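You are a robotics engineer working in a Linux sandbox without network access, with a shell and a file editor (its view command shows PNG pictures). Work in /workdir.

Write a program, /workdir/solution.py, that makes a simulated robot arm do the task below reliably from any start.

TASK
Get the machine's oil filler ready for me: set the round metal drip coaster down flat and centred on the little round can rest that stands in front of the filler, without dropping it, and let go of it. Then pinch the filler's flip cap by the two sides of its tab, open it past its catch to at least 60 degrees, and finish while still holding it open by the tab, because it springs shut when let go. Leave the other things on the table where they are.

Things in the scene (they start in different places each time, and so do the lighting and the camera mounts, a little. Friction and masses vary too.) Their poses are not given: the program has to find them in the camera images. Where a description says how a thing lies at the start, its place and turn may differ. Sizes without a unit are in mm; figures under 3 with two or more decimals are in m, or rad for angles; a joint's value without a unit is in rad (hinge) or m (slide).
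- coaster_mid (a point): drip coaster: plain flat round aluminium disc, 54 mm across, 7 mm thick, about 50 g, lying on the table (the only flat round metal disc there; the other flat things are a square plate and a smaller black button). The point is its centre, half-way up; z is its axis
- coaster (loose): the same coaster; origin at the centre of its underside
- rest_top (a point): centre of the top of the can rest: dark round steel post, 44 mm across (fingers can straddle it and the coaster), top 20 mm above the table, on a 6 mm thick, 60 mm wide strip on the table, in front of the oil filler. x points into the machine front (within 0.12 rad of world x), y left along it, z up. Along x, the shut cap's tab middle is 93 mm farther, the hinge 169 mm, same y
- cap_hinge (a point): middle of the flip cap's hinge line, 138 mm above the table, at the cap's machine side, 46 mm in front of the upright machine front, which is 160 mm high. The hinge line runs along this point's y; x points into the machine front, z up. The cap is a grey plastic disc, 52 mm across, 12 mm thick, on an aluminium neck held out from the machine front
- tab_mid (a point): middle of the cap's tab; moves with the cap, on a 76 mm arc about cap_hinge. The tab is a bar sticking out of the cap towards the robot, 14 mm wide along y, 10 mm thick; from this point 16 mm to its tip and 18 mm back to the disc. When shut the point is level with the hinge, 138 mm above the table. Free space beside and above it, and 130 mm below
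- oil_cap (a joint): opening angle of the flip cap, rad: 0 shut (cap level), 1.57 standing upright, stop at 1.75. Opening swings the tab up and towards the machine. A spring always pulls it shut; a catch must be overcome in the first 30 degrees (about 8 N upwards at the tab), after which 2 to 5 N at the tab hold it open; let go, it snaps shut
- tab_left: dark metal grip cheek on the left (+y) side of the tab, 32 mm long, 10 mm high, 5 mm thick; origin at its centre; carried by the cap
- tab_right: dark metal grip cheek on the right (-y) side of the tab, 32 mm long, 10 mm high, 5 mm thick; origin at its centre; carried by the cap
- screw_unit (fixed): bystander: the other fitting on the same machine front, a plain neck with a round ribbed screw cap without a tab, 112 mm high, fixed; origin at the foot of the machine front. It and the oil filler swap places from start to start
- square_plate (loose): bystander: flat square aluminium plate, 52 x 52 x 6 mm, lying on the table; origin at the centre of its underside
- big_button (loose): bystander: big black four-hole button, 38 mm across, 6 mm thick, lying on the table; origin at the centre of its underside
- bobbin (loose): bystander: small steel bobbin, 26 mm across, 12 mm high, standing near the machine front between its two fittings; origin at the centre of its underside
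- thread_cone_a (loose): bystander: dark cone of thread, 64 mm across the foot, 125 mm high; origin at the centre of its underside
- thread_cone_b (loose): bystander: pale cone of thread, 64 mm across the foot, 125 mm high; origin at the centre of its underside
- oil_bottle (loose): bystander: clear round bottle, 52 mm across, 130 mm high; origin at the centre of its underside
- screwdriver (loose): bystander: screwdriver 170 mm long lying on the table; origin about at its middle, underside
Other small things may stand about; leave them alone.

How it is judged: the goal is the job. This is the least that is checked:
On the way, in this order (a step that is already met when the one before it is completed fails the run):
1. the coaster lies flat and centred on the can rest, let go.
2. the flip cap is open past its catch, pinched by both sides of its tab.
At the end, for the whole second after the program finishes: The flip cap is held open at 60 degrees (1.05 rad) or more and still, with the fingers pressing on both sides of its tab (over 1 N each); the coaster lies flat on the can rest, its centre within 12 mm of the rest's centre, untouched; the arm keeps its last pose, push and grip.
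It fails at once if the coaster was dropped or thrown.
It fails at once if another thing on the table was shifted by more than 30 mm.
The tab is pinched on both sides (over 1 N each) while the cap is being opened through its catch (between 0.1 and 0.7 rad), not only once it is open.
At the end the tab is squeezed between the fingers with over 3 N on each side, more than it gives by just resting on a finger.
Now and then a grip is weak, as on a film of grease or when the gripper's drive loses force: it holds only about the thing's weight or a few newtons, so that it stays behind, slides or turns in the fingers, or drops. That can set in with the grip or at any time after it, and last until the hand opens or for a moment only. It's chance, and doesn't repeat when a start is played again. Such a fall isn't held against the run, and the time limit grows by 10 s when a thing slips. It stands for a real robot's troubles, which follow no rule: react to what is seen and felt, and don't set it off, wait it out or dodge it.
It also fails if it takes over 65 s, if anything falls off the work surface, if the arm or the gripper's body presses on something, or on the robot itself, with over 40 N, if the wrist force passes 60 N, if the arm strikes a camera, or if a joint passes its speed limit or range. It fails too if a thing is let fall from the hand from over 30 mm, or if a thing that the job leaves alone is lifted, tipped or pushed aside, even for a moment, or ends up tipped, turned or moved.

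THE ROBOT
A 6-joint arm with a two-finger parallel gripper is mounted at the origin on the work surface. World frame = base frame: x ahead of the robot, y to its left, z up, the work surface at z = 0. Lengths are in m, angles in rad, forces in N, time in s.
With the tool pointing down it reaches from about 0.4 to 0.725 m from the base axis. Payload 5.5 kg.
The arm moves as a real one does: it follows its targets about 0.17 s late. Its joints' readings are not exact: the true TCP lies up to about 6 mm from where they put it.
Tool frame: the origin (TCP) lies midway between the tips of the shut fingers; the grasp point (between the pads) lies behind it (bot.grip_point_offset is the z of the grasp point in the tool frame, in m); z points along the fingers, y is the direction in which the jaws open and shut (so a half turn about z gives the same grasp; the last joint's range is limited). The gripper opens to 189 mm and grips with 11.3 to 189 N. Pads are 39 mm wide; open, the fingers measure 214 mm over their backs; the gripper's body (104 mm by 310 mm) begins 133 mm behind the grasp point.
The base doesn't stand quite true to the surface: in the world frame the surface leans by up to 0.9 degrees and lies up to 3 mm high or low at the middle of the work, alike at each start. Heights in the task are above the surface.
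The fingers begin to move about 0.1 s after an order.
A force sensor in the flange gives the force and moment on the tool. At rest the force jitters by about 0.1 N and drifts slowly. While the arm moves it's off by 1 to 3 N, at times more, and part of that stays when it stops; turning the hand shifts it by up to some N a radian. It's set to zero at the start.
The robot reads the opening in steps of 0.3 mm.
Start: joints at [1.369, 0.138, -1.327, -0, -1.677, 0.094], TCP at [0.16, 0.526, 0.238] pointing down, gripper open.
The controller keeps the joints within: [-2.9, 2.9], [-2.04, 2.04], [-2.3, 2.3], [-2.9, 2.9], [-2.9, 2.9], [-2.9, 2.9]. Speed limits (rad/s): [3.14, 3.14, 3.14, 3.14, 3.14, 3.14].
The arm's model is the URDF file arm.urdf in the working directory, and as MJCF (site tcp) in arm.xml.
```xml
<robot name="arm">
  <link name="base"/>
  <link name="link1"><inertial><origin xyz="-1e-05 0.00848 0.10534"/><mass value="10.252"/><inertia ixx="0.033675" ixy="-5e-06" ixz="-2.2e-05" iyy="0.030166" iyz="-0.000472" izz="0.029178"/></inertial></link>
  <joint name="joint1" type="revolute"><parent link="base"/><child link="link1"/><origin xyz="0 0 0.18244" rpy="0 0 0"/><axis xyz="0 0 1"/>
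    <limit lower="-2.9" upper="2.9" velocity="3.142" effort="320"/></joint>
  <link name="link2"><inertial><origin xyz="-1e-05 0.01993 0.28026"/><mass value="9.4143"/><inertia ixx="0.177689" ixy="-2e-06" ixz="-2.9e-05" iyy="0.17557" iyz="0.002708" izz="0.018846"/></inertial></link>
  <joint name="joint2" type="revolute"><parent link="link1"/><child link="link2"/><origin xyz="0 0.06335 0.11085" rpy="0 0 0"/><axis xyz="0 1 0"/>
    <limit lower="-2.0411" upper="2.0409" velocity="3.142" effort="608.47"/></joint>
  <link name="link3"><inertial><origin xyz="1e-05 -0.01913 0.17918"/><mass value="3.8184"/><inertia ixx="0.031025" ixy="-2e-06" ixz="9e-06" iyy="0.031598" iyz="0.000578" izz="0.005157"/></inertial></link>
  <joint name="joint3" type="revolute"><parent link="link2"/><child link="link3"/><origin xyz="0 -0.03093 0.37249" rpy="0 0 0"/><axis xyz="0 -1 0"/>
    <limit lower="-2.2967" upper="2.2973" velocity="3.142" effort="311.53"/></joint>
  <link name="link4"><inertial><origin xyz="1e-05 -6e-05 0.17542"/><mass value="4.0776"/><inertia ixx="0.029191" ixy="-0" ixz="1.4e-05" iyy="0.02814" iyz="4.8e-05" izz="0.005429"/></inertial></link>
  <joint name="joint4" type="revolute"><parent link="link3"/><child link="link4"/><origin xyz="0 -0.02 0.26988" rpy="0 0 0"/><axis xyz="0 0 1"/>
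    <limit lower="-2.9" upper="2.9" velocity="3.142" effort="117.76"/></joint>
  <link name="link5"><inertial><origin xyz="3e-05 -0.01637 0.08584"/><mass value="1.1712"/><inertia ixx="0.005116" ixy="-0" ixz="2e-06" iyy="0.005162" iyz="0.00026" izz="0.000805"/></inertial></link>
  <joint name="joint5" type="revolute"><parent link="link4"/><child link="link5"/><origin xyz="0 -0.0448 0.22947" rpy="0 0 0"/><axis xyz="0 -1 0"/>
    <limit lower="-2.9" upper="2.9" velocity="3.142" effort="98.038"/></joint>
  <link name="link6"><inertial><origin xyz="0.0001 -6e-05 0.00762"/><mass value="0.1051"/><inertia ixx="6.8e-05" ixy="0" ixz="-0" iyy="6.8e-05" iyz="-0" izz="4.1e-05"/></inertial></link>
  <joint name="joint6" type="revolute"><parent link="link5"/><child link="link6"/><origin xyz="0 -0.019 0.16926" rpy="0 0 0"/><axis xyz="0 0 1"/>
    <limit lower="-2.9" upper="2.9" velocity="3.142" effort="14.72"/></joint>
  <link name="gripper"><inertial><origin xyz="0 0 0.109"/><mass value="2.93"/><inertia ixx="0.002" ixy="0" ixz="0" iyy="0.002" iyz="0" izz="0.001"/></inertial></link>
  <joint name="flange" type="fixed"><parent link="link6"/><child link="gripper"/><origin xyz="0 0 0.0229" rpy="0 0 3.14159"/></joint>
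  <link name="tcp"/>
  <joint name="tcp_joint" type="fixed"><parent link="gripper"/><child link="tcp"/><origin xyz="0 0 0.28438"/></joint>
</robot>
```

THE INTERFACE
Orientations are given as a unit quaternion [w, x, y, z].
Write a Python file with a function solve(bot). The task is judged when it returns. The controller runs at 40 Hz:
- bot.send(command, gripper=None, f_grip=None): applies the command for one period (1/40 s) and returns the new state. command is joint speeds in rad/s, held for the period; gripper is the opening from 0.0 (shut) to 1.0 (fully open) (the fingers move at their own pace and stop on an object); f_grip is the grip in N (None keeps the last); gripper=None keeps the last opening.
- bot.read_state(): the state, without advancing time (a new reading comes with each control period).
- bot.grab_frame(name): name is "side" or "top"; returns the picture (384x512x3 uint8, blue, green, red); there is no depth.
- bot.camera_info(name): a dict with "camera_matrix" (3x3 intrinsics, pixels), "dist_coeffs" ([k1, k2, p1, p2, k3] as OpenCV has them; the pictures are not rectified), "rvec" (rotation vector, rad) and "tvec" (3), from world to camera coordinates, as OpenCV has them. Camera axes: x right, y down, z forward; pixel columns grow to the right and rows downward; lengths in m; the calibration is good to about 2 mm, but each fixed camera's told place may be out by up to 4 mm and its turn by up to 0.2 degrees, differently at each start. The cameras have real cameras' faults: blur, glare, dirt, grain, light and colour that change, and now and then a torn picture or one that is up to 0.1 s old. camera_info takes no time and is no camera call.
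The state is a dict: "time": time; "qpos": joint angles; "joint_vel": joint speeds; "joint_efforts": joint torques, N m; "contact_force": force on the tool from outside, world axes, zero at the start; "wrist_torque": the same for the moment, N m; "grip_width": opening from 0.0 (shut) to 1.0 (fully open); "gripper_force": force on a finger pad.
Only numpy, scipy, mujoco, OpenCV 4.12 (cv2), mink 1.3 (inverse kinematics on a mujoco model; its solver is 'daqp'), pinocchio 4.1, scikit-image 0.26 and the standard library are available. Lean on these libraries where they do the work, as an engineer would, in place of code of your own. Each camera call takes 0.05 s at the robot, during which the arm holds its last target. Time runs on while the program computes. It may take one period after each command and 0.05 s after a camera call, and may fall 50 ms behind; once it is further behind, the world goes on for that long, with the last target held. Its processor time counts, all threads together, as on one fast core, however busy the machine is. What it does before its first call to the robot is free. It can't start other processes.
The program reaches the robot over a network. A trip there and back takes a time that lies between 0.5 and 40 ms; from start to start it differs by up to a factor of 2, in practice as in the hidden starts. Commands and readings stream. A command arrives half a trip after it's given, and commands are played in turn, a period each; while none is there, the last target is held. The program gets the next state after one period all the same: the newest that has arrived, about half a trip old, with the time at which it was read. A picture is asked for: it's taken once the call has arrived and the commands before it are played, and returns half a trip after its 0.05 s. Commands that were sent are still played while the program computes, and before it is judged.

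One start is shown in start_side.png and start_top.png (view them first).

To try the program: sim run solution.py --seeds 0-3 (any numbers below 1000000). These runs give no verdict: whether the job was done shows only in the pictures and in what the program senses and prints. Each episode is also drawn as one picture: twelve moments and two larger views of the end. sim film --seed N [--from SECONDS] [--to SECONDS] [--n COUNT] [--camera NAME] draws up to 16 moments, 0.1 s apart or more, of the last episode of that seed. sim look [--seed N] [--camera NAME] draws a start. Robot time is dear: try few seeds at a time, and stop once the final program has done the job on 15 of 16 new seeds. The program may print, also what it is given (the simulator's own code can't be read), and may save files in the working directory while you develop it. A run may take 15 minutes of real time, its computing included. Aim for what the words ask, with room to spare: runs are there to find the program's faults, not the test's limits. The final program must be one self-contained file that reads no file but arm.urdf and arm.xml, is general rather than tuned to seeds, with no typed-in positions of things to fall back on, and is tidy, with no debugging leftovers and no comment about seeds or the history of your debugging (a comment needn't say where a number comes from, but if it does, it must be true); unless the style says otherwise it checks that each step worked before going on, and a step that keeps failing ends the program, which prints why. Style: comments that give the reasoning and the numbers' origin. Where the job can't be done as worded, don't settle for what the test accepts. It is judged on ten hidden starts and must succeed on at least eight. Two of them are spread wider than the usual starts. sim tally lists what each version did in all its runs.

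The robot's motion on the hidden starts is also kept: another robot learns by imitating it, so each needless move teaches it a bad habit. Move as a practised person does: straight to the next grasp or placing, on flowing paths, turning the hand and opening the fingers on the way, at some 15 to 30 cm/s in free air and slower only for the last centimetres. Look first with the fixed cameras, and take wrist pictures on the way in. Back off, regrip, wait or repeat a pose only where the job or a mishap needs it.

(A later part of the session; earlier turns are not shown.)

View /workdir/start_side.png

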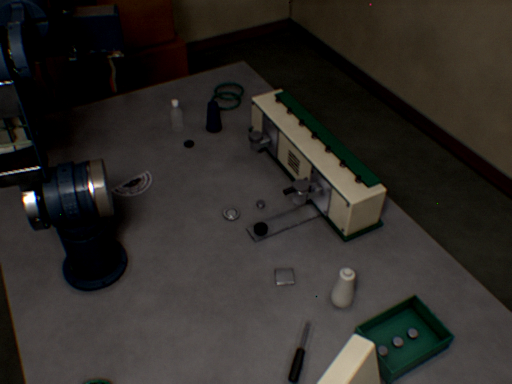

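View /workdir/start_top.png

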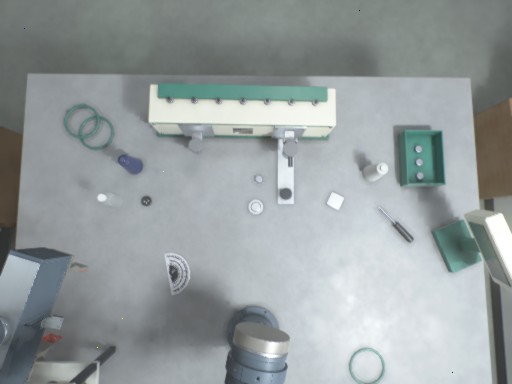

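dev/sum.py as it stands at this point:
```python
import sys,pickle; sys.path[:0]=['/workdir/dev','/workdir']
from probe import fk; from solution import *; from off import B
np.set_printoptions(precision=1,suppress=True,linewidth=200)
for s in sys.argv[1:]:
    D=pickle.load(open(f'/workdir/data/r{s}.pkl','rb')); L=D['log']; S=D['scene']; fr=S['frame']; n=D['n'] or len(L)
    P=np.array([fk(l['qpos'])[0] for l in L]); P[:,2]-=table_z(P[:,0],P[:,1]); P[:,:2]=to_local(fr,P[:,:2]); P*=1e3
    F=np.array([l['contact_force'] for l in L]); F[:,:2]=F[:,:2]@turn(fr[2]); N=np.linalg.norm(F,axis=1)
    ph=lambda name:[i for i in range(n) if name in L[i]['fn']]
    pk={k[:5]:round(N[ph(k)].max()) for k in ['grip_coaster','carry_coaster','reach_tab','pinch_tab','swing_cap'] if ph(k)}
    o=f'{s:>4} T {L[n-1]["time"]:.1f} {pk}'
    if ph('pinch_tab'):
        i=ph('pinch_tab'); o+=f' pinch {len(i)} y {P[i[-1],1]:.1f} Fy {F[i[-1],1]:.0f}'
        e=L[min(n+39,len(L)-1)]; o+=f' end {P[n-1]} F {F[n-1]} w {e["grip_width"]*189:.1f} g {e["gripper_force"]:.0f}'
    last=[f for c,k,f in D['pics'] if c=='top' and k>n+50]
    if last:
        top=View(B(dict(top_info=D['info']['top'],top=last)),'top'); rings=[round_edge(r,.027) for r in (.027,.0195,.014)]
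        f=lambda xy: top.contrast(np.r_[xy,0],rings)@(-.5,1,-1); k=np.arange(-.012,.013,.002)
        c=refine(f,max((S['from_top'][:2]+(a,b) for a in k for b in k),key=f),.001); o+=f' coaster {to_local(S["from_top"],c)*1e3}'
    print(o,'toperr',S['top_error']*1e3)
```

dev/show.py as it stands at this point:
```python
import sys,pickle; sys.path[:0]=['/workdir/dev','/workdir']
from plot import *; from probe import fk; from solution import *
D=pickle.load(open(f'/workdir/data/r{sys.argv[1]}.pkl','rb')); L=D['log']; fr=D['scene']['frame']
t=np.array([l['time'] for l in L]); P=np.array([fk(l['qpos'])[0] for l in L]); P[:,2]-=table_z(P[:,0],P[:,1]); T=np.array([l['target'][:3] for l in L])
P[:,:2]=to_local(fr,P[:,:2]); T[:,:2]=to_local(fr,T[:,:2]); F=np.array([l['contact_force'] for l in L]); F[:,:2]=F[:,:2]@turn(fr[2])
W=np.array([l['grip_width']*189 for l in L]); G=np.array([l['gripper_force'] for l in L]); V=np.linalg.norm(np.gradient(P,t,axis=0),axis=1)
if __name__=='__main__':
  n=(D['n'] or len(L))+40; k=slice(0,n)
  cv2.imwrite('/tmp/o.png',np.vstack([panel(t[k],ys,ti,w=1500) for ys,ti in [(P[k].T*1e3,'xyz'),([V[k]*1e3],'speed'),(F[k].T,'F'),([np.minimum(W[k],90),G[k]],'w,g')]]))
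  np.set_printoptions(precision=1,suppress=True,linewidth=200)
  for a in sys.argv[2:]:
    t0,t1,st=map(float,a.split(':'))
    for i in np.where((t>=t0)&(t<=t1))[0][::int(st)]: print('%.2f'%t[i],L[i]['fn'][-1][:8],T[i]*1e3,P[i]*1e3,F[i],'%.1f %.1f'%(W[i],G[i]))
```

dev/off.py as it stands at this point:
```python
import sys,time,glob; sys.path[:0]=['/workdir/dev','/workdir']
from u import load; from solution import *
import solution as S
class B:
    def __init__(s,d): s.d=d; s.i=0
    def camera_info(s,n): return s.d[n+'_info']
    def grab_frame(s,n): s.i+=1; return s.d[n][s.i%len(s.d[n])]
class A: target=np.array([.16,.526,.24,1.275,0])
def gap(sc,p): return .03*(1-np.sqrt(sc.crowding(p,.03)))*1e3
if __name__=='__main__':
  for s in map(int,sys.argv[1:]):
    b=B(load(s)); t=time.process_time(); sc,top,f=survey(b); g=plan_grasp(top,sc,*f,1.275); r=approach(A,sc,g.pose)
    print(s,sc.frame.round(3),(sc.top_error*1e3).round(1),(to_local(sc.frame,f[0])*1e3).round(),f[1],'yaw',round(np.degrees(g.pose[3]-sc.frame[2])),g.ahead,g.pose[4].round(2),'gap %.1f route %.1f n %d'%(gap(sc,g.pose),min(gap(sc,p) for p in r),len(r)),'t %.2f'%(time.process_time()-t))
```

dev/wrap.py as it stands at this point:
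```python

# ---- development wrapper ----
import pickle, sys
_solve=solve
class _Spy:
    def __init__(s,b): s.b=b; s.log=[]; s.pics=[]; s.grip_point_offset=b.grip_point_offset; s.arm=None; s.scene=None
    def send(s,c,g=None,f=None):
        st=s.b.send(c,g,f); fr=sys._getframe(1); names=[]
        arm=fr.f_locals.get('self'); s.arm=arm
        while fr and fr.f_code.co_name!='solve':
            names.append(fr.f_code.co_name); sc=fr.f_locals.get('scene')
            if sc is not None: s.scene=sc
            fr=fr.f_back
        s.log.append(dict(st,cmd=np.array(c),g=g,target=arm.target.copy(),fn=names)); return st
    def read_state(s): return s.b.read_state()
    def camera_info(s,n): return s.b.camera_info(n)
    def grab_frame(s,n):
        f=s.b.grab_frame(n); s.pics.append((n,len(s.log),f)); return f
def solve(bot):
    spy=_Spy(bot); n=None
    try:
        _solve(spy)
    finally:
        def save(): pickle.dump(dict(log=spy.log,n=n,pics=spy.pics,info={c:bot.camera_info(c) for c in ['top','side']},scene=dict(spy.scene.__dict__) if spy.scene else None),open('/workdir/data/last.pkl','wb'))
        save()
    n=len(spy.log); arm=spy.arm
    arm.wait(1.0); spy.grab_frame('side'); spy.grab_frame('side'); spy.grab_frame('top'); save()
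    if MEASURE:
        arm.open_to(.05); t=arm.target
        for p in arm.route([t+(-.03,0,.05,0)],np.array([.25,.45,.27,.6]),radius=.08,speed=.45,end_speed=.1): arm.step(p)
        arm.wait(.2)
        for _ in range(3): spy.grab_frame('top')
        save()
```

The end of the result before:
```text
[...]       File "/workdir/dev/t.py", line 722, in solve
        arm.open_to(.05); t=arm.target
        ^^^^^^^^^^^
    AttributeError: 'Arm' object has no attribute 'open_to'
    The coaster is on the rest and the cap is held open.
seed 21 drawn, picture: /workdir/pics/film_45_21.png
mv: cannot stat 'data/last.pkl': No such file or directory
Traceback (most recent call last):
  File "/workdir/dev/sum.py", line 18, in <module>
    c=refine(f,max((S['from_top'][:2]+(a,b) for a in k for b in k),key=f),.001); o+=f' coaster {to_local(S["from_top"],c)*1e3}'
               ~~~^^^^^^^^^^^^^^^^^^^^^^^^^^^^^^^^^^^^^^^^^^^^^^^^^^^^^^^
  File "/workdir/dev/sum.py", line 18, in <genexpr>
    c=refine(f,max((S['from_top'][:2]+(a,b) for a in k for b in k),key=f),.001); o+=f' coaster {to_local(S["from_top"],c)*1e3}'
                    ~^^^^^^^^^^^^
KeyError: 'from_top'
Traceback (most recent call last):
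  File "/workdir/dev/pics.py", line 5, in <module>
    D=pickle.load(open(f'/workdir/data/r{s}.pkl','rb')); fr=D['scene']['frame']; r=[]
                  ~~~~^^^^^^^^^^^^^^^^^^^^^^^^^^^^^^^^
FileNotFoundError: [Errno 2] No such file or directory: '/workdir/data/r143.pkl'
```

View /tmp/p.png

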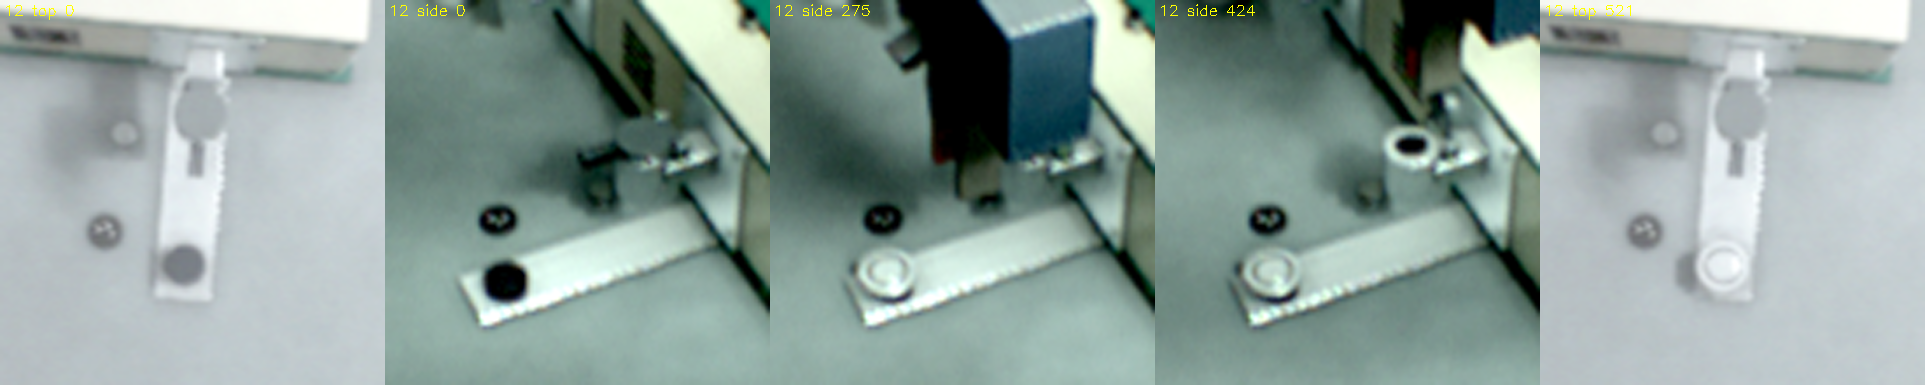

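```bash
cd /workdir; sed -i 's/arm.open_to(.05)/arm.release(.05)/; s/for p in arm.route(\[t+(-.03,0,.05,0)\],np.array(\[.25,.45,.27,.6\])/for p in route(t,[t+(-.03,0,.05,0,0)],np.array([.25,.45,.27,.6,0])/' dev/wrap.py
python - <<'E'
s=open('dev/wrap.py').read()
s=s.replace("fn=names)); return st","fn=names))\n        if np.linalg.norm(st['contact_force'])>30 and not hasattr(s,'dumped'):\n            s.dumped=1; pickle.dump(dict(log=s.log,n=None,pics=s.pics,info={c:s.b.camera_info(c) for c in ['top','side']},scene=dict(s.scene.__dict__)),open('/workdir/data/last.pkl','wb'))\n        return st")
open('dev/wrap.py','w').write(s)
E
python dev/sum.py 187 19 21; python dev/show.py 19 4.8:7.5:2; python dev/show.py 187 3.2:6.5:2; sim film --seed 143 --from 3.2 --to 6.4 --n 16 --camera side
```

View /tmp/o.png

View /workdir/pics/film_42_143.png

```text
 187 T 19.2 {'grip_': 56, 'carry': 21, 'reach': 6, 'pinch': 26, 'swing': 25} pinch 16 y -2.5 Fy -13 end [161.7  -2.2 206.2] F [-10.7  -4.5 -15.5] w 14.0 g 25 toperr [-0.7  1.3]
  19 T 15.5 {'grip_': 4, 'carry': 11, 'reach': 5, 'pinch': 29, 'swing': 27} pinch 12 y -3.1 Fy -8 end [161.7  -2.6 206. ] F [ -6.8  -6.8 -16.5] w 14.0 g 25 toperr [0.3 0.3]
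  21 T 11.0 {'grip_': 4, 'carry': 11, 'reach': 5, 'pinch': 15, 'swing': 23} pinch 12 y -1.5 Fy -3 end [161.   -0.8 206.9] F [ -6.1  -0.1 -21.9] w 14.0 g 25 toperr [4.7 3.1]
4.81 place_co [ 160.3 -561.2    4.7] [ 162.  -561.5   17.6] [-0.3  0.4 -1.6] 78.0 0.0
4.86 place_co [ 160.3 -561.2    3.2] [ 161.7 -561.5   13.5] [-0.5 -0.1 -1.3] 78.0 0.0
4.91 place_co [ 160.3 -561.2    2.1] [ 161.5 -561.4   10.2] [-0.3 -0.  -0.6] 78.0 0.0
4.96 place_co [ 160.3 -561.2    1.3] [ 161.3 -561.4    7.6] [-0.   0.7 -0.6] 78.0 0.0
5.01 place_co [ 160.3 -561.2    1. ] [ 161.2 -561.4    5.6] [-0.3  0.6 -1. ] 78.0 0.0
5.06 place_co [ 160.3 -561.2    1. ] [ 161.  -561.3    4.1] [ 0.3  0.2 -1.1] 78.0 0.0
5.11 place_co [ 160.3 -561.2    1. ] [ 161.  -561.3    3.1] [ 0.3  0.6 -0.6] 78.0 0.0
5.16 place_co [ 160.3 -561.2    1. ] [ 160.9 -561.3    2.5] [0.2 0.6 0.2] 78.0 0.0
5.21 place_co [ 160.3 -561.2    1. ] [ 160.9 -561.3    2.1] [0.1 0.8 0.2] 78.0 0.0
5.26 place_co [ 160.3 -561.2    1. ] [ 160.8 -561.3    1.9] [-0.1  1.2  0.1] 78.0 0.0
5.31 place_co [ 160.3 -561.2    1. ] [ 160.8 -561.3    1.8] [0.2 1.  0.1] 78.0 0.0
5.36 place_co [ 160.3 -561.2    1. ] [ 160.8 -561.3    1.7] [-0.1  0.5  0.4] 75.9 0.0
5.41 place_co [ 160.3 -561.2    1. ] [ 160.8 -561.3    1.6] [0.2 0.7 0.3] 65.7 0.0
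5.46 place_co [ 160.3 -561.2    1. ] [ 160.7 -561.3    1.6] [3.  1.1 0.8] 53.2 31.6
5.51 place_co [ 160.3 -561.2    1. ] [ 160.7 -561.3    1.6] [-0.3  0.3  0.8] 53.2 20.0
5.56 place_co [ 160.3 -561.2    1.9] [ 160.7 -561.3    1.6] [-0.1  0.5  0.9] 53.2 20.0
5.61 place_co [ 160.3 -561.2    3.9] [ 160.7 -561.3    1.6] [0.2 0.5 0.7] 53.2 20.0
5.66 place_co [ 160.3 -561.2    7.4] [ 160.7 -561.3    1.6] [-0.   0.7  0.7] 53.2 20.0
5.71 place_co [ 160.3 -561.2   12.3] [ 160.7 -561.3    1.6] [0.3 0.3 0.1] 53.8 5.6
5.76 place_co [ 160.  -560.6   18.7] [ 159.6 -560.8    1.6] [ 1.5 -0.6 -3.5] 53.8 4.6
5.81 place_co [ 158.7 -558.7   26.3] [ 156.9 -559.7    2.9] [-1.8  0.2 -4.6] 53.8 4.4
5.86 place_co [ 156.  -554.6   34.3] [ 155.3 -559.     7. ] [-0.6  1.5 -3.3] 48.7 0.0
5.91 place_co [ 156.  -554.6   34.3] [ 154.7 -558.8   13.7] [-0.7  0.6 -1.9] 20.3 0.0
5.96 place_co [ 156.  -554.6   34.3] [ 154.4 -558.2   21.1] [-0.8 -0.   2.2] 7.2 0.0
6.01 place_co [ 156.  -554.6   34.3] [ 154.6 -557.5   26.7] [0.1 0.4 0.7] 13.7 0.0
6.06 place_co [ 156.  -554.6   34.3] [ 154.8 -556.9   30.1] [-0.3  0.8  0.3] 25.7 0.0
6.11 place_co [ 156.  -554.6   34.3] [ 155.  -556.4   31.9] [ 0.7  0.7 -0.1] 39.7 0.0
6.16 place_co [ 156.  -554.6   34.3] [ 155.1 -556.    32.9] [ 0.4  0.5 -0.9] 54.4 0.0
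6.21 place_co [ 156.  -554.6   34.3] [ 155.2 -555.6   33.4] [-0.   0.3 -0.8] 68.4 0.0
6.26 place_co [ 156.5 -555.3   34.3] [ 155.4 -555.4   33.7] [ 0.3  0.3 -0.7] 74.7 0.0
6.31 place_co [ 157.5 -556.9   34.1] [ 155.6 -555.2   34. ] [-0.1  0.5 -1.5] 76.8 0.0
6.36 place_co [ 158.7 -558.7   31.7] [ 156.2 -555.4   34.6] [-1.   0.2 -0.9] 77.7 0.0
6.41 place_co [ 159.5 -559.9   27.3] [ 157.6 -556.    35.8] [-0.   0.2  0.9] 78.0 0.0
6.46 place_co [ 160.  -560.6   21.9] [ 158.8 -556.5   35.7] [0.7 0.1 2.4] 78.0 0.0
6.51 place_co [ 160.2 -561.    16.9] [ 159.  -556.7   33.3] [-0.6  1.4  1.6] 78.0 0.0
6.56 place_co [ 160.3 -561.1   12.8] [ 159.9 -557.5   29.5] [-1.6  1.8 -0.3] 78.0 0.0
6.61 place_co [ 160.3 -561.2    9.6] [ 161.9 -558.9   25.8] [ 0.6  0.7 -0.4] 78.0 0.0
6.66 place_co [ 160.3 -561.2    7.1] [ 163.9 -560.3   22.6] [ 0.7  0.7 -0.6] 78.0 0.0
6.71 place_co [ 160.3 -561.2    5.1] [ 165.2 -561.3   19.3] [1.2 0.4 0.3] 78.0 0.0
6.76 place_co [ 160.3 -561.2    3.6] [ 165.  -561.6   15.6] [ 0.9 -0.  -0.5] 78.0 0.0
6.81 place_co [ 160.3 -561.2    2.4] [ 164.2 -561.6   12.1] [ 0.8  0.1 -0.8] 78.0 0.0
6.86 place_co [ 160.3 -561.2    1.5] [ 163.4 -561.6    9.2] [-0.5  1.2 -0.9] 78.0 0.0
6.91 place_co [ 160.3 -561.2    1. ] [ 162.7 -561.5    6.8] [ 0.2  1.3 -0.9] 78.0 0.0
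6.96 place_co [ 160.3 -561.2    1. ] [ 162.2 -561.5    5. ] [ 0.6  0.2 -1. ] 78.0 0.0
7.01 place_co [ 160.3 -561.2    1. ] [ 161.8 -561.5    3.7] [ 0.5  0.4 -1.1] 78.0 0.0
7.06 place_co [ 160.3 -561.2    1. ] [ 161.5 -561.4    2.9] [ 0.1  0.8 -0.8] 78.0 0.0
7.11 place_co [ 160.3 -561.2    1. ] [ 161.3 -561.4    2.4] [-0.3 -0.1 -0.3] 78.0 0.0
7.16 place_co [ 160.3 -561.2    1. ] [ 161.1 -561.4    2.1] [-0.   0.4 -0.1] 78.0 0.0
7.21 place_co [ 160.3 -561.2    1. ] [ 161.  -561.4    1.9] [ 0.1  0.5 -0. ] 78.0 0.0
7.26 place_co [ 160.3 -561.2    1. ] [ 161.  -561.4    1.8] [ 0.3 -0.1 -0.1] 78.0 0.0
7.31 place_co [ 160.3 -561.2    1. ] [ 160.9 -561.4    1.7] [0.2 0.  0.2] 78.0 0.0
7.36 place_co [ 160.3 -561.2    1. ] [ 160.8 -561.3    1.7] [-0.2  0.   0.4] 71.4 0.0
7.41 place_co [ 160.3 -561.2    1. ] [ 160.8 -561.3    1.6] [-1.  -0.3  0.6] 59.4 0.0
7.46 place_co [ 160.3 -561.2    1. ] [ 160.8 -561.3    1.6] [-0.1 -0.5  0.4] 53.2 20.0
3.20 place_co [115.2  99.3   6.7] [116.1 100.6  19.4] [-4.3  1.  -1. ] 78.0 0.0
3.25 place_co [115.2  99.3   5.3] [116.  100.3  15.4] [-3.1  1.2 -0.6] 78.0 0.0
3.30 place_co [115.2  99.3   4.1] [115.9 100.1  12.2] [-3.5  0.9 -0.8] 78.0 0.0
3.35 place_co [115.2  99.3   3.2] [115.9  99.9   9.7] [-3.8  1.   0.3] 78.0 0.0
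3.40 place_co [115.2  99.3   2.7] [115.9  99.7   7.7] [-3.7  1.8  0.4] 78.0 0.0
3.45 place_co [115.2  99.3   2.7] [115.8  99.6   6.1] [-4.   1.9 -0.3] 78.0 0.0
3.50 place_co [115.2  99.3   2.7] [115.8  99.5   5. ] [-3.6  1.5 -0.4] 78.0 0.0
3.55 place_co [115.2  99.3   2.7] [115.8  99.4   4.3] [-3.7  1.7  0.2] 78.0 0.0
3.60 place_co [115.2  99.3   2.7] [115.8  99.4   3.8] [-3.7  2.   0.4] 78.0 0.0
3.65 place_co [115.2  99.3   2.7] [115.8  99.4   3.6] [-3.2  1.8  0.2] 78.0 0.0
3.70 place_co [115.2  99.3   2.7] [115.8  99.3   3.5] [-3.6  1.7  0.3] 78.0 0.0
3.75 place_co [115.2  99.3   2.7] [115.8  99.3   3.4] [-3.6  1.4  0.5] 78.0 0.0
3.80 place_co [115.2  99.3   2.7] [115.8  99.3   3.3] [-3.3  1.5  0.6] 73.2 0.0
3.85 place_co [115.2  99.3   2.7] [115.8  99.3   3.3] [-2.6  1.9  0.4] 61.5 0.0
3.90 place_co [115.2  99.3   2.7] [115.8  99.2   3.3] [-6.3 -0.6  8.9] 51.7 22.3
3.95 place_co [115.2  99.3   2.7] [115.9  99.2   3.3] [-4.4  1.6 11.8] 51.1 20.4
4.00 place_co [115.2  99.3   3.1] [115.9  99.1   3.4] [-5.2  1.7 12. ] 51.1 20.0
4.05 place_co [115.2  99.3   4.4] [115.9  99.1   3.4] [-4.6  1.9 12.2] 51.1 20.1
4.10 place_co [115.2  99.3   7.1] [115.9  99.1   3.4] [-4.8  1.8 12. ] 51.1 20.1
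4.15 place_co [115.2  99.3  11.3] [115.9  99.1   3.4] [-4.8  1.5 12. ] 51.1 20.1
4.20 place_co [115.   99.2  17. ] [115.9  99.1   3.4] [-2.9  3.6 11.3] 51.1 19.6
4.25 place_co [113.9  98.3  24. ] [115.3  98.5   3.9] [ 0.6  3.4 10.1] 50.8 18.2
4.30 place_co [110.9  95.9  31.8] [113.4  96.8   5.6] [-5.6 -1.5 11.4] 46.3 16.9
4.35 place_co [110.9  95.9  31.8] [111.6  95.1   9.5] [-3.2  2.3 -0.8] 19.4 0.1
4.40 place_co [110.9  95.9  31.8] [110.3  93.8  14.8] [-3.5  1.   0.8] 6.9 0.0
4.45 place_co [110.9  95.9  31.8] [109.9  93.3  20. ] [-4.7  0.4  1.8] 10.5 0.0
4.50 place_co [110.9  95.9  31.8] [110.1  93.5  23.9] [-3.5  0.8  1.5] 22.1 0.0
4.55 place_co [110.9  95.9  31.8] [110.5  93.7  26.6] [-3.5  1.5  1.5] 35.8 0.0
4.60 place_co [110.9  95.9  31.8] [110.8  94.   28.3] [-4.5  0.9 -0.2] 50.5 0.0
4.65 place_co [110.9  95.9  31.8] [111.   94.1  29.4] [-4.2  1.2  0.2] 65.4 0.0
4.70 place_co [111.2  96.1  31.8] [111.3  94.3  30.1] [-3.4  1.1 -0.3] 73.5 0.0
4.75 place_co [112.2  96.9  31.7] [111.4  94.5  30.7] [-4.1  1.4 -0.4] 76.5 0.0
4.80 place_co [113.5  98.   29.8] [111.7  94.7  31.2] [-4.9  1.  -1.3] 77.4 0.0
4.85 place_co [114.4  98.7  25.9] [112.5  95.4  32.2] [-3.8  0.9 -0.3] 78.0 0.0
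4.90 place_co [114.9  99.1  21.1] [113.8  96.4  33.2] [-3.3  1.3  2.5] 78.0 0.0
4.95 place_co [115.1  99.2  16.6] [114.1  96.7  32. ] [-4.2  0.5  2.5] 78.0 0.0
5.00 place_co [115.2  99.3  13. ] [114.4  97.   28.9] [-5.2  0.5  0.2] 78.0 0.0
5.05 place_co [115.2  99.3  10.1] [115.6  98.2  25.4] [-4.2  1.3 -0.2] 78.0 0.0
5.10 place_co [115.2  99.3   7.8] [117.1  99.6  22.2] [-4.1  1.2  0.7] 78.0 0.0
5.15 place_co [115.2  99.3   6.1] [118.4 100.8  19.4] [-3.8  1.2 -0.3] 78.0 0.0
5.20 place_co [115.2  99.3   4.7] [119.1 101.6  16.8] [-2.9  2.   1. ] 78.0 0.0
5.25 place_co [115.2  99.3   3.6] [118.9 101.5  13.8] [-3.5  1.9  0.8] 78.0 0.0
5.30 place_co [115.2  99.3   2.9] [118.4 101.1  11. ] [-3.8  1.7 -0.5] 78.0 0.0
5.35 place_co [115.2  99.3   2.7] [117.7 100.7   8.7] [-3.9  0.8 -0.6] 78.0 0.0
5.40 place_co [115.2  99.3   2.7] [117.2 100.5   6.9] [-4.3  1.9  0.9] 78.0 1.4
5.45 place_co [115.2  99.3   6.4] [117.3 100.8   6.3] [-6.8  1.  18.3] 78.0 9.3
5.50 place_co [115.2  99.3   6.4] [117.3 100.9   6.3] [-6.8 -0.5 19.8] 78.0 9.8
5.55 place_co [115.2  99.3   6.4] [117.3 100.9   6.3] [-6.5 -0.5 19.7] 78.0 9.8
5.60 place_co [115.2  99.3   6.4] [117.4 101.    6.3] [-2.8  4.6 21.3] 73.2 11.0
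5.65 place_co [115.2  99.3   6.4] [117.4 101.    6.3] [-2.3  4.2 23.8] 61.5 12.0
5.70 place_co [115.2  99.3   6.4] [117.4 101.1   6.3] [-1.5  4.9 27.6] 47.8 13.7
5.75 place_co [115.2  99.3   6.4] [117.4 101.2   6.5] [-5.2  5.  52.9] 33.8 27.3
5.80 place_co [115.2  99.3   6.4] [117.4 101.2   6.6] [-6.1  2.4 53.3] 31.4 27.8
5.85 place_co [115.2  99.3   6.4] [117.4 101.2   6.6] [-5.9  2.2 53.2] 31.4 27.9
5.90 place_co [115.2  99.3   6.4] [117.4 101.2   6.6] [-6.   2.1 53.4] 31.4 27.9
5.95 place_co [115.2  99.3   6.4] [117.4 101.2   6.6] [-5.8  1.9 53.9] 31.4 27.9
6.00 place_co [115.2  99.3   6.4] [117.4 101.2   6.6] [-5.9  2.1 53.2] 31.4 27.9
6.05 place_co [115.2  99.3   6.4] [117.4 101.2   6.6] [-6.3  2.3 53.1] 31.4 27.9
6.10 place_co [115.2  99.3   6.4] [117.4 101.1   6.6] [-8.3 -0.2 53.2] 32.3 25.1
6.15 place_co [115.2  99.3   6.4] [116.9 100.8   6.5] [-8.1 -2.4 34.9] 41.5 17.5
6.20 place_co [115.2  99.3   6.4] [116.9 100.8   6.5] [-6.7 -1.6 30.8] 54.4 15.1
6.25 place_co [115.2  99.3   6.4] [116.9 100.8   6.5] [-5.9 -1.9 26.5] 68.1 13.2
6.30 place_co [115.2  99.3   7.3] [116.9 100.7   6.4] [-5.7 -1.8 25.1] 74.4 12.5
6.35 place_co [115.2  99.3   9.3] [116.9 100.7   6.4] [-5.6 -1.9 24.3] 76.8 12.2
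6.40 place_co [115.2  99.3  12.7] [116.9 100.7   6.4] [-5.2 -1.1 24.5] 77.7 12.1
6.45 place_co [115.2  99.3  17.6] [116.6 100.5   6.5] [ 1.5  2.  23.1] 78.0 11.8
6.50 place_co [115.2  99.3  24. ] [115.8  99.8   6.9] [-1.5  3.6  7.8] 78.0 4.2
picture: /workdir/pics/part_0_143.png
```

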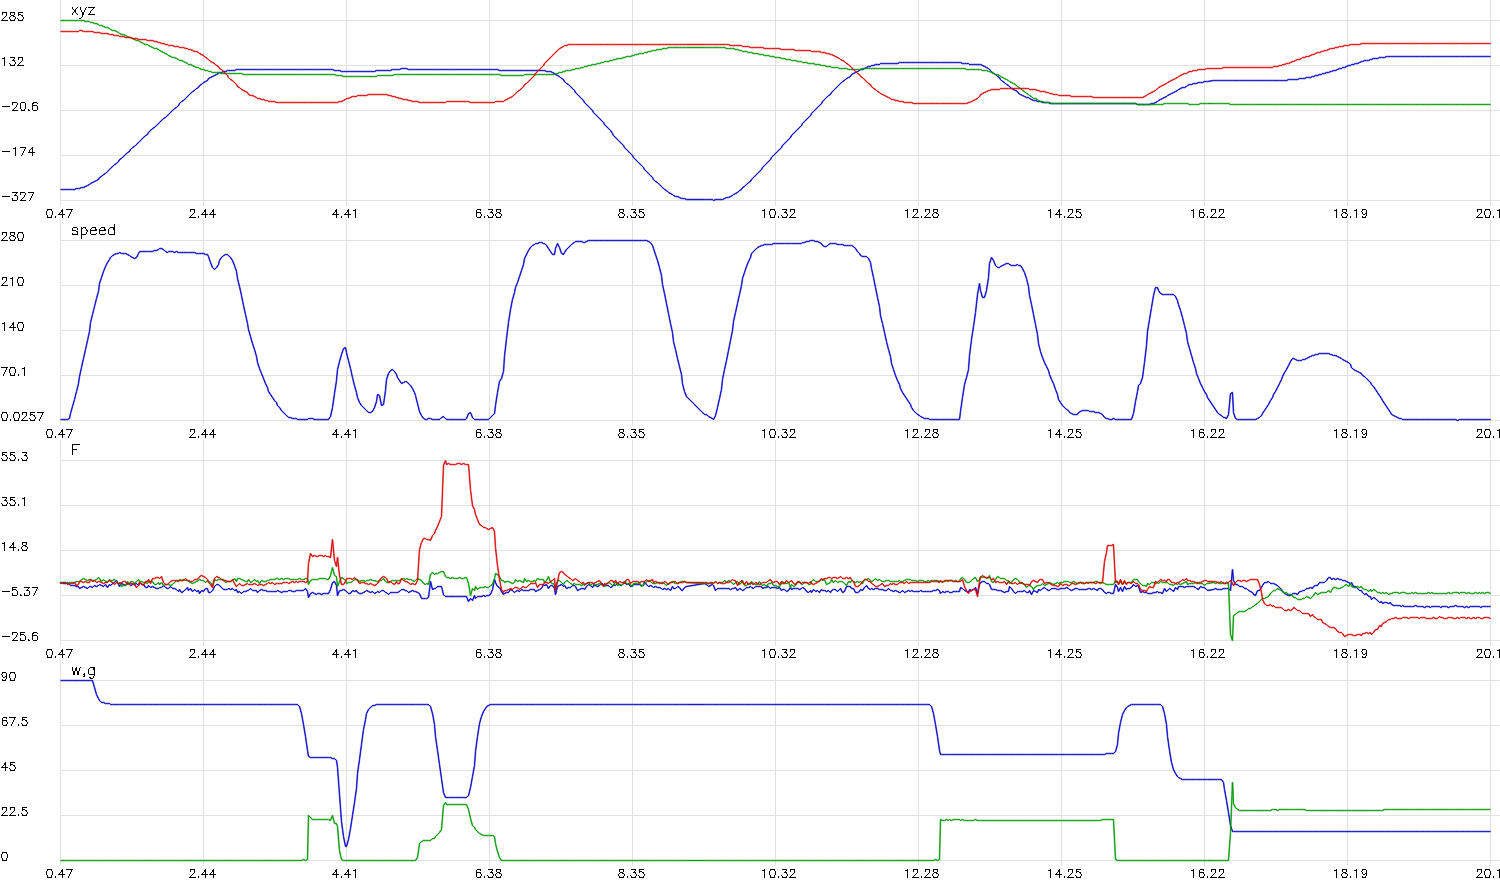

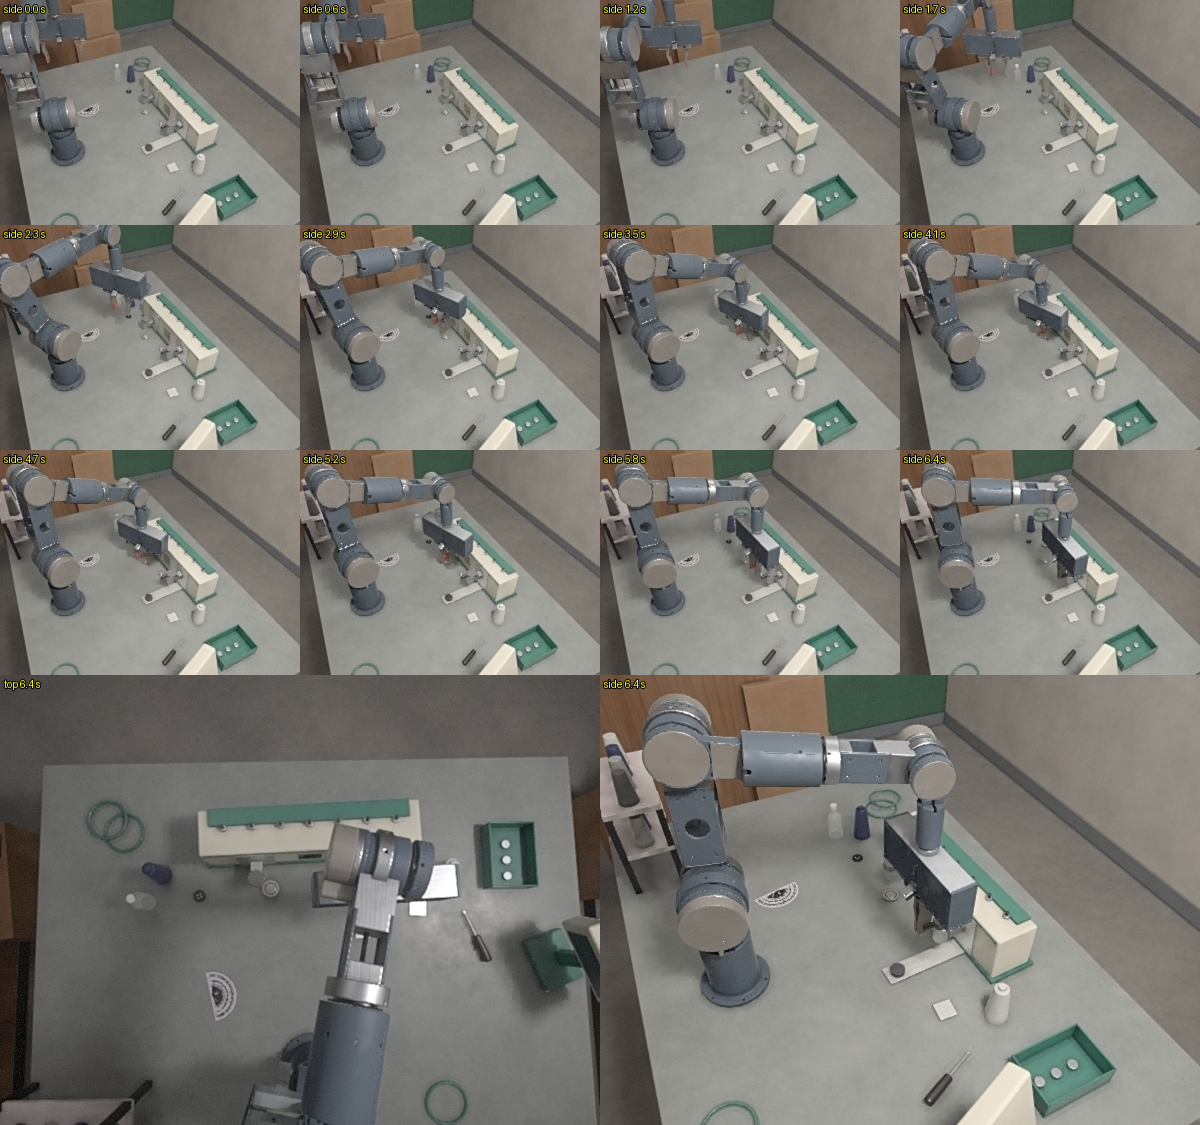

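View /workdir/pics/part_0_143.png

```bash
cd /workdir; cat > /tmp/a.py <<'E'
import sys; sys.path[:0]=['/workdir/dev','/workdir']
from off import *
np.set_printoptions(precision=1,suppress=True,linewidth=200)
b=B(load(143)); sc,top,f=survey(b); g=plan_grasp(top,sc,*f,1.275)
start=g.pose; goal=sc.pose(-g.ahead,0,.025,start[4]); up,over=at_height(start,CARRY_H),at_height(goal,CARRY_H); x,y=to_local(sc.frame,start[:2])
ways=[[up,over]]+[[up,sc.pose(.05,y*s,CARRY_H),over] for s in (.7,1)]
R=[route(start,w,goal,.05,.25,.008) for w in ways]; r=safest(sc,R); print([r is k for k in R],len(r))
for p in r[::5]: print(to_local(sc.frame,p[:2])*1e3,p[2:]*1e3,round(gap(sc,p),1))
E
python /tmp/a.py; python dev/show.py 187 12.2:15.3:3 16.3:17.2:1
```

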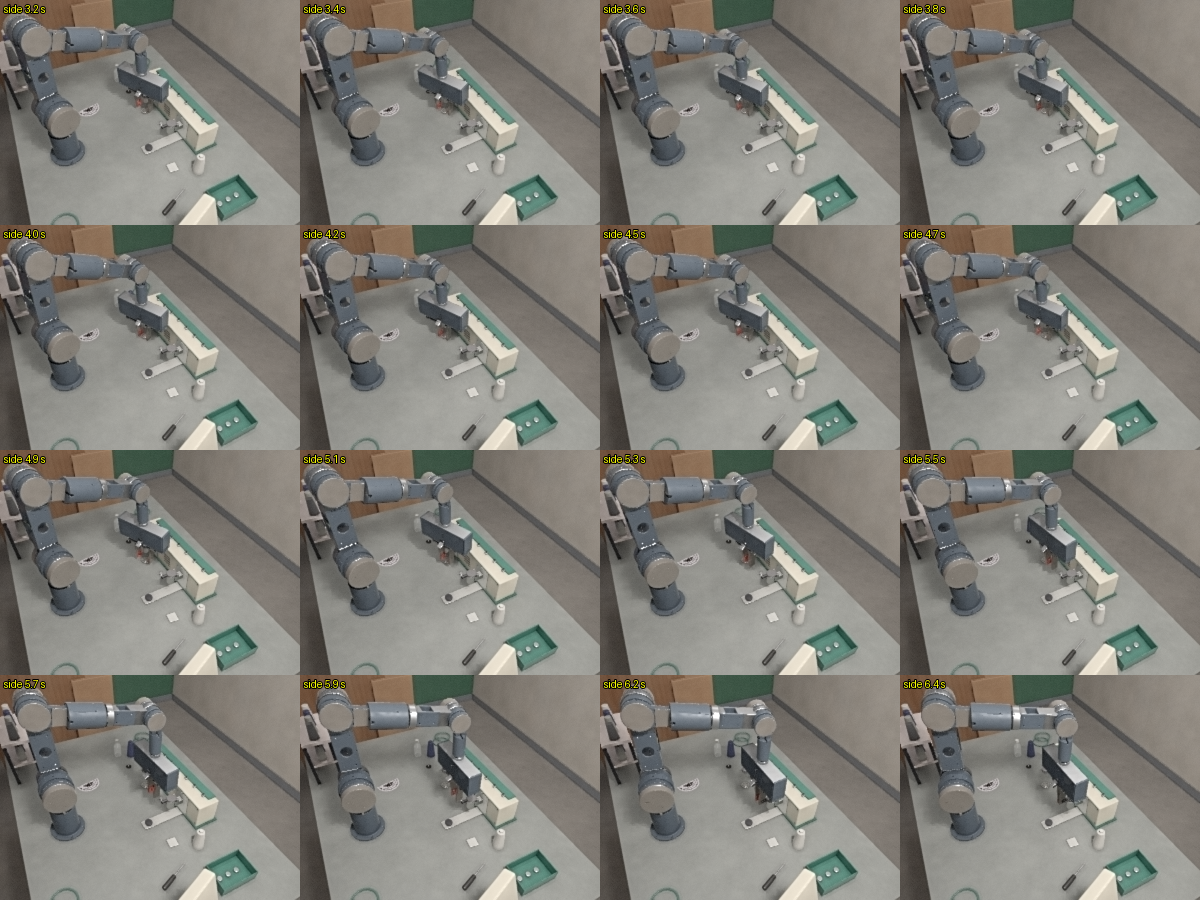

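```text
[False, True, False] 86
[122.6 276.4] [  3.1 488.7  87.3] 4.1
[122.6 276.4] [  9.1 488.7  87.3] 4.9
[121.5 275.1] [ 24.2 488.7  87.3] 5.3
[111.  263.1] [ 42.  485.7  87.3] 18.1
[ 91.4 240.7] [ 48.  459.6  87.3] 30.0
[ 71.3 216.8] [ 48.  412.2  87.3] 30.0
[ 54.3 190.7] [ 48.  350.2  87.3] 30.0
[ 41.  162.4] [ 48.  280.1  87.3] 30.0
[ 31.2 132.8] [ 48.  208.4  87.3] 30.0
[ 21.9 103. ] [ 48.  141.9  87.3] 30.0
[12.7 73.1] [48.  87.1 87.3] 30.0
[ 3.5 43.4] [48.  50.7 87.3] 30.0
[-4.3 18.2] [45.3 39.  87.3] 30.0
[-8.5  4.8] [39.4 39.  87.3] 30.0
[-9.9  0.4] [32.8 39.  87.3] 30.0
[-10.  -0.] [28.5 39.  87.3] 30.0
[-10.  -0.] [26.1 39.  87.3] 30.0
[-10.  -0.] [25.  39.  87.3] 30.0
12.20 place_co [139.4 120.    1. ] [139.5 120.4   3.4] [-3.3  1.   0.1] 78.0 0.0
12.28 place_co [139.4 120.    1. ] [139.6 120.3   2.4] [-4.   0.6  0.2] 78.0 0.0
12.35 place_co [139.4 120.    1. ] [139.6 120.3   2. ] [-3.8  1.   0.3] 78.0 0.0
12.43 place_co [139.4 120.    1. ] [139.7 120.3   1.8] [-4.   0.9  0.2] 78.0 0.0
12.50 place_co [139.4 120.    1. ] [139.7 120.3   1.7] [-3.4  1.1  0.7] 73.2 0.0
12.57 place_co [139.4 120.    1. ] [139.7 120.3   1.6] [-3.5  0.8  0.1] 55.0 0.0
12.65 place_co [139.4 120.    1. ] [139.7 120.3   1.6] [-4.2  0.7  1. ] 52.9 20.0
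12.72 place_co [139.4 120.    2.7] [139.7 120.3   1.6] [-4.2  1.   1. ] 52.9 20.0
12.80 place_co [139.4 120.    7.2] [139.7 120.3   1.6] [-3.9  0.9  0.8] 52.9 20.0
12.88 place_co [139.3 119.9  15.1] [139.6 120.2   1.6] [-2.   2.2  0.5] 52.9 20.0
12.95 place_co [137. 119.  26.] [137.  118.3   2.2] [-3.7  0.1 -3.3] 52.9 20.0
13.03 place_co [129.2 115.9  37.7] [134.8 116.6   8.2] [-3.1  1.3 -3.2] 52.9 20.0
13.10 place_co [115.  110.2  45.5] [133.7 115.8  19.9] [-4.5  0.5 -6.2] 52.9 20.0
13.18 place_co [ 98.  103.3  47.9] [131.6 115.3  35.1] [0.6 2.4 3.5] 52.9 20.0
13.25 place_co [80.9 96.3 48. ] [121.1 111.3  44.4] [-0.   2.6  2.5] 52.9 20.0
13.32 place_co [64.8 87.  48. ] [104.6 104.1  48.8] [-2.8  0.4  2.1] 52.9 20.0
13.40 place_co [50.6 75.1 48. ] [88.3 96.8 50.5] [-3.3  2.6  0.1] 52.9 20.0
13.47 place_co [38.2 61.3 48. ] [72.7 87.8 51.3] [-4.   2.1  0.7] 52.9 20.0
13.55 place_co [27.5 46.2 48. ] [58.2 76.8 51.6] [-1.3 -0.1  0.8] 52.9 20.0
13.62 place_co [18.2 30.6 48. ] [44.7 64.8 51.7] [-4.6  1.9  0.1] 52.9 20.0
13.70 place_co [10.3 17.3 46.4] [33.2 50.8 51.7] [-3.9 -0.2  0.1] 52.9 20.0
13.78 place_co [ 4.9  8.2 43. ] [23.4 36.4 51.4] [-4.1 -1.9 -0.8] 52.9 20.0
13.85 place_co [ 1.8  3.  38.3] [15.3 23.7 49.8] [-5.  -1.7  0.6] 52.9 20.0
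13.93 place_co [ 0.4  0.7 33.7] [ 9.4 14.1 46.7] [-4.1 -1.1  0.4] 52.9 20.0
14.00 place_co [ 0.   0.1 30.2] [ 5.5  7.8 42.5] [-2.5 -0.3  1.7] 52.9 20.0
14.07 place_co [ 0.   0.  27.6] [ 3.2  4.2 37.6] [-3.2 -0.2  0.2] 52.9 20.0
14.15 place_co [ 0.   0.  25.9] [ 1.8  2.2 33.2] [-2.6 -0.6 -1.2] 52.9 20.0
14.22 place_co [ 0.   0.  24.7] [ 1.1  1.3 30.2] [-3.  -0.4 -1.4] 52.9 20.0
14.30 place_co [ 0.   0.  23.9] [ 1.   1.  28.3] [-2.5  0.5 -0.7] 52.9 20.0
14.38 place_co [ 0.   0.  23.4] [ 1.   0.9 27.2] [-2.8  0.3 -1.2] 52.9 20.0
14.45 place_co [ 0.   0.  22.8] [ 1.   1.  26.4] [-2.5  0.1 -0.5] 52.9 20.0
14.53 place_co [ 0.   0.  22.2] [ 1.   0.9 25.7] [-2.8  0.1  0.2] 52.9 20.0
14.60 place_co [ 0.   0.  21.6] [ 0.8  0.8 24.7] [-3.   0.   0.3] 52.9 20.0
14.68 place_co [ 0.  0. 21.] [ 0.6  0.6 23.6] [-2.9  0.3  0.1] 52.9 20.0
14.75 place_co [ 0.   0.  20.4] [ 0.5  0.5 22.7] [-3.2  0.5  0.1] 52.9 20.0
14.82 place_co [ 0.   0.  19.8] [ 0.4  0.4 21.9] [-2.9  0.   0.5] 52.9 20.0
14.90 place_co [ 0.   0.  21.7] [ 0.5  0.5 21.6] [-4.4 -0.8 16.9] 53.2 20.1
14.97 place_co [ 0.   0.  21.7] [ 0.5  0.5 21.6] [-4.5 -0.7 17.4] 53.2 20.1
15.05 place_co [ 0.   0.  21.7] [ 0.5  0.5 21.5] [-3.6 -0.7 -0.7] 63.3 0.0
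15.12 place_co [ 0.   0.  22.6] [ 0.5  0.5 21.6] [-1.6  0.4  1.2] 75.0 0.0
15.20 place_co [ 0.   0.  26.1] [ 0.5  0.5 21.6] [-2.6  0.3  0.2] 77.4 0.0
15.28 place_co [ 0.5  0.  33. ] [ 0.1  0.2 21.6] [-1.6  1.7 -0.1] 78.0 0.0
16.36 open_cap [ 80.  -0. 122.] [ 78.6   0.1 121.3] [-3.   0.3  0.5] 40.0 0.0
16.38 open_cap [ 80.  -0. 122.] [ 79.    0.1 121.6] [-2.4 -0.1  0.7] 40.0 0.0
16.41 open_cap [ 80.  -0. 122.] [ 79.3   0.1 121.8] [-2.8  0.1  0.1] 40.0 0.0
16.43 open_cap [ 80.  -0. 122.] [ 79.5   0.1 122. ] [-2.7 -0.2  0.4] 40.0 0.0
16.46 open_cap [ 80.  -0. 122.] [ 79.6   0.1 122.1] [-2.7 -0.4  0.5] 40.0 0.0
16.48 open_cap [ 80.  -0. 122.] [ 79.7   0.2 122.2] [-2.5  0.2 -0.1] 38.8 0.0
16.51 open_cap [ 80.  -0. 122.] [ 79.8   0.2 122.2] [-2.4  0.  -0.2] 35.2 0.0
16.53 open_cap [ 80.  -0. 122.] [ 79.9   0.2 122.3] [-2.7 -0.2  0. ] 29.9 0.0
16.56 open_cap [ 80.  -0. 122.] [ 79.9   0.2 122.3] [-2.4 -0.   0.4] 23.6 0.0
16.58 open_cap [ 80.  -0. 122.] [ 79.8  -0.2 122.3] [ -3.3 -23.2   1.1] 17.0 13.9
16.61 open_cap [ 80.  -0. 122.] [ 79.8  -1.9 122.3] [  6.2 -25.6  -0.3] 14.0 38.6
16.63 open_cap [ 80.  -0. 122.] [ 79.8  -2.4 122.3] [  1.2 -14.6  -1.2] 14.0 28.5
16.66 open_cap [ 80.  -0. 122.] [ 79.8  -2.5 122.3] [ -0.6 -13.9   0.3] 14.0 26.4
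16.68 open_cap [ 80.   -0.1 122. ] [ 79.8  -2.5 122.3] [ -0.7 -13.4   1. ] 14.0 25.1
16.71 open_cap [ 80.   -0.2 122. ] [ 79.8  -2.5 122.3] [ -1.4 -12.9   1.1] 14.0 24.9
16.73 open_cap [ 80.   -0.3 122. ] [ 79.8  -2.5 122.3] [ -1.4 -12.8   0.9] 14.0 24.9
16.76 open_cap [ 80.   -0.4 122. ] [ 79.8  -2.5 122.3] [ -1.5 -12.6   1.1] 14.0 25.0
16.78 open_cap [ 80.   -0.5 122. ] [ 79.8  -2.5 122.3] [ -2.3 -12.8   1.3] 14.0 25.0
16.81 open_cap [ 80.   -0.6 122.1] [ 79.8  -2.5 122.3] [ -2.4 -12.5   0.8] 14.0 25.0
16.83 open_cap [ 80.   -0.7 122.3] [ 79.8  -2.5 122.3] [ -3.3 -11.6   1.4] 14.0 25.0
16.86 open_cap [ 80.   -0.7 122.6] [ 79.9  -2.6 122.3] [ -3.8 -11.3   1.5] 14.0 25.0
16.88 open_cap [ 80.   -0.8 123.1] [ 79.9  -2.6 122.3] [ -4.4 -10.6   1.7] 14.0 25.0
16.91 open_cap [ 80.   -0.9 123.7] [ 79.9  -2.6 122.3] [ -5.1 -10.3   1.4] 14.0 25.0
16.93 open_cap [ 80.   -0.9 124.4] [ 79.9  -2.6 122.3] [-5.7 -9.8  1.6] 14.0 25.0
16.96 open_cap [ 80.1  -1.  125.2] [ 79.9  -2.7 122.3] [-3.3 -9.1  1.6] 14.0 25.0
16.98 open_cap [ 80.1  -1.  126.1] [ 79.8  -2.7 122.3] [-3.2 -8.1 -0.4] 14.0 25.0
17.01 open_cap [ 80.2  -1.1 127.2] [ 79.8  -2.7 122.4] [-2.  -7.3 -4.5] 14.0 25.0
17.03 open_cap [ 80.2  -1.1 128.3] [ 79.8  -2.8 122.6] [-1.3 -6.9 -7.3] 14.0 25.0
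17.06 open_cap [ 80.3  -1.1 129.6] [ 79.9  -2.8 123. ] [ 0.1 -7.  -9.2] 14.0 25.0
17.08 open_cap [ 80.4  -1.2 130.9] [ 79.8  -2.9 123.4] [  0.2  -6.6 -10.2] 14.0 25.0
17.11 open_cap [ 80.6  -1.2 132.4] [ 79.9  -2.9 123.9] [  0.5  -5.9 -10.1] 14.0 25.0
17.13 open_cap [ 80.8  -1.2 133.9] [ 79.9  -3.  124.6] [-0.1 -4.8 -9.7] 14.0 25.0
17.16 open_cap [ 81.   -1.2 135.5] [ 79.9  -3.  125.4] [ -0.4  -3.8 -10.7] 14.0 25.0
17.18 open_cap [ 81.3  -1.2 137.2] [ 79.9  -3.  126.4] [ -0.4  -3.6 -10.2] 14.0 25.0
```

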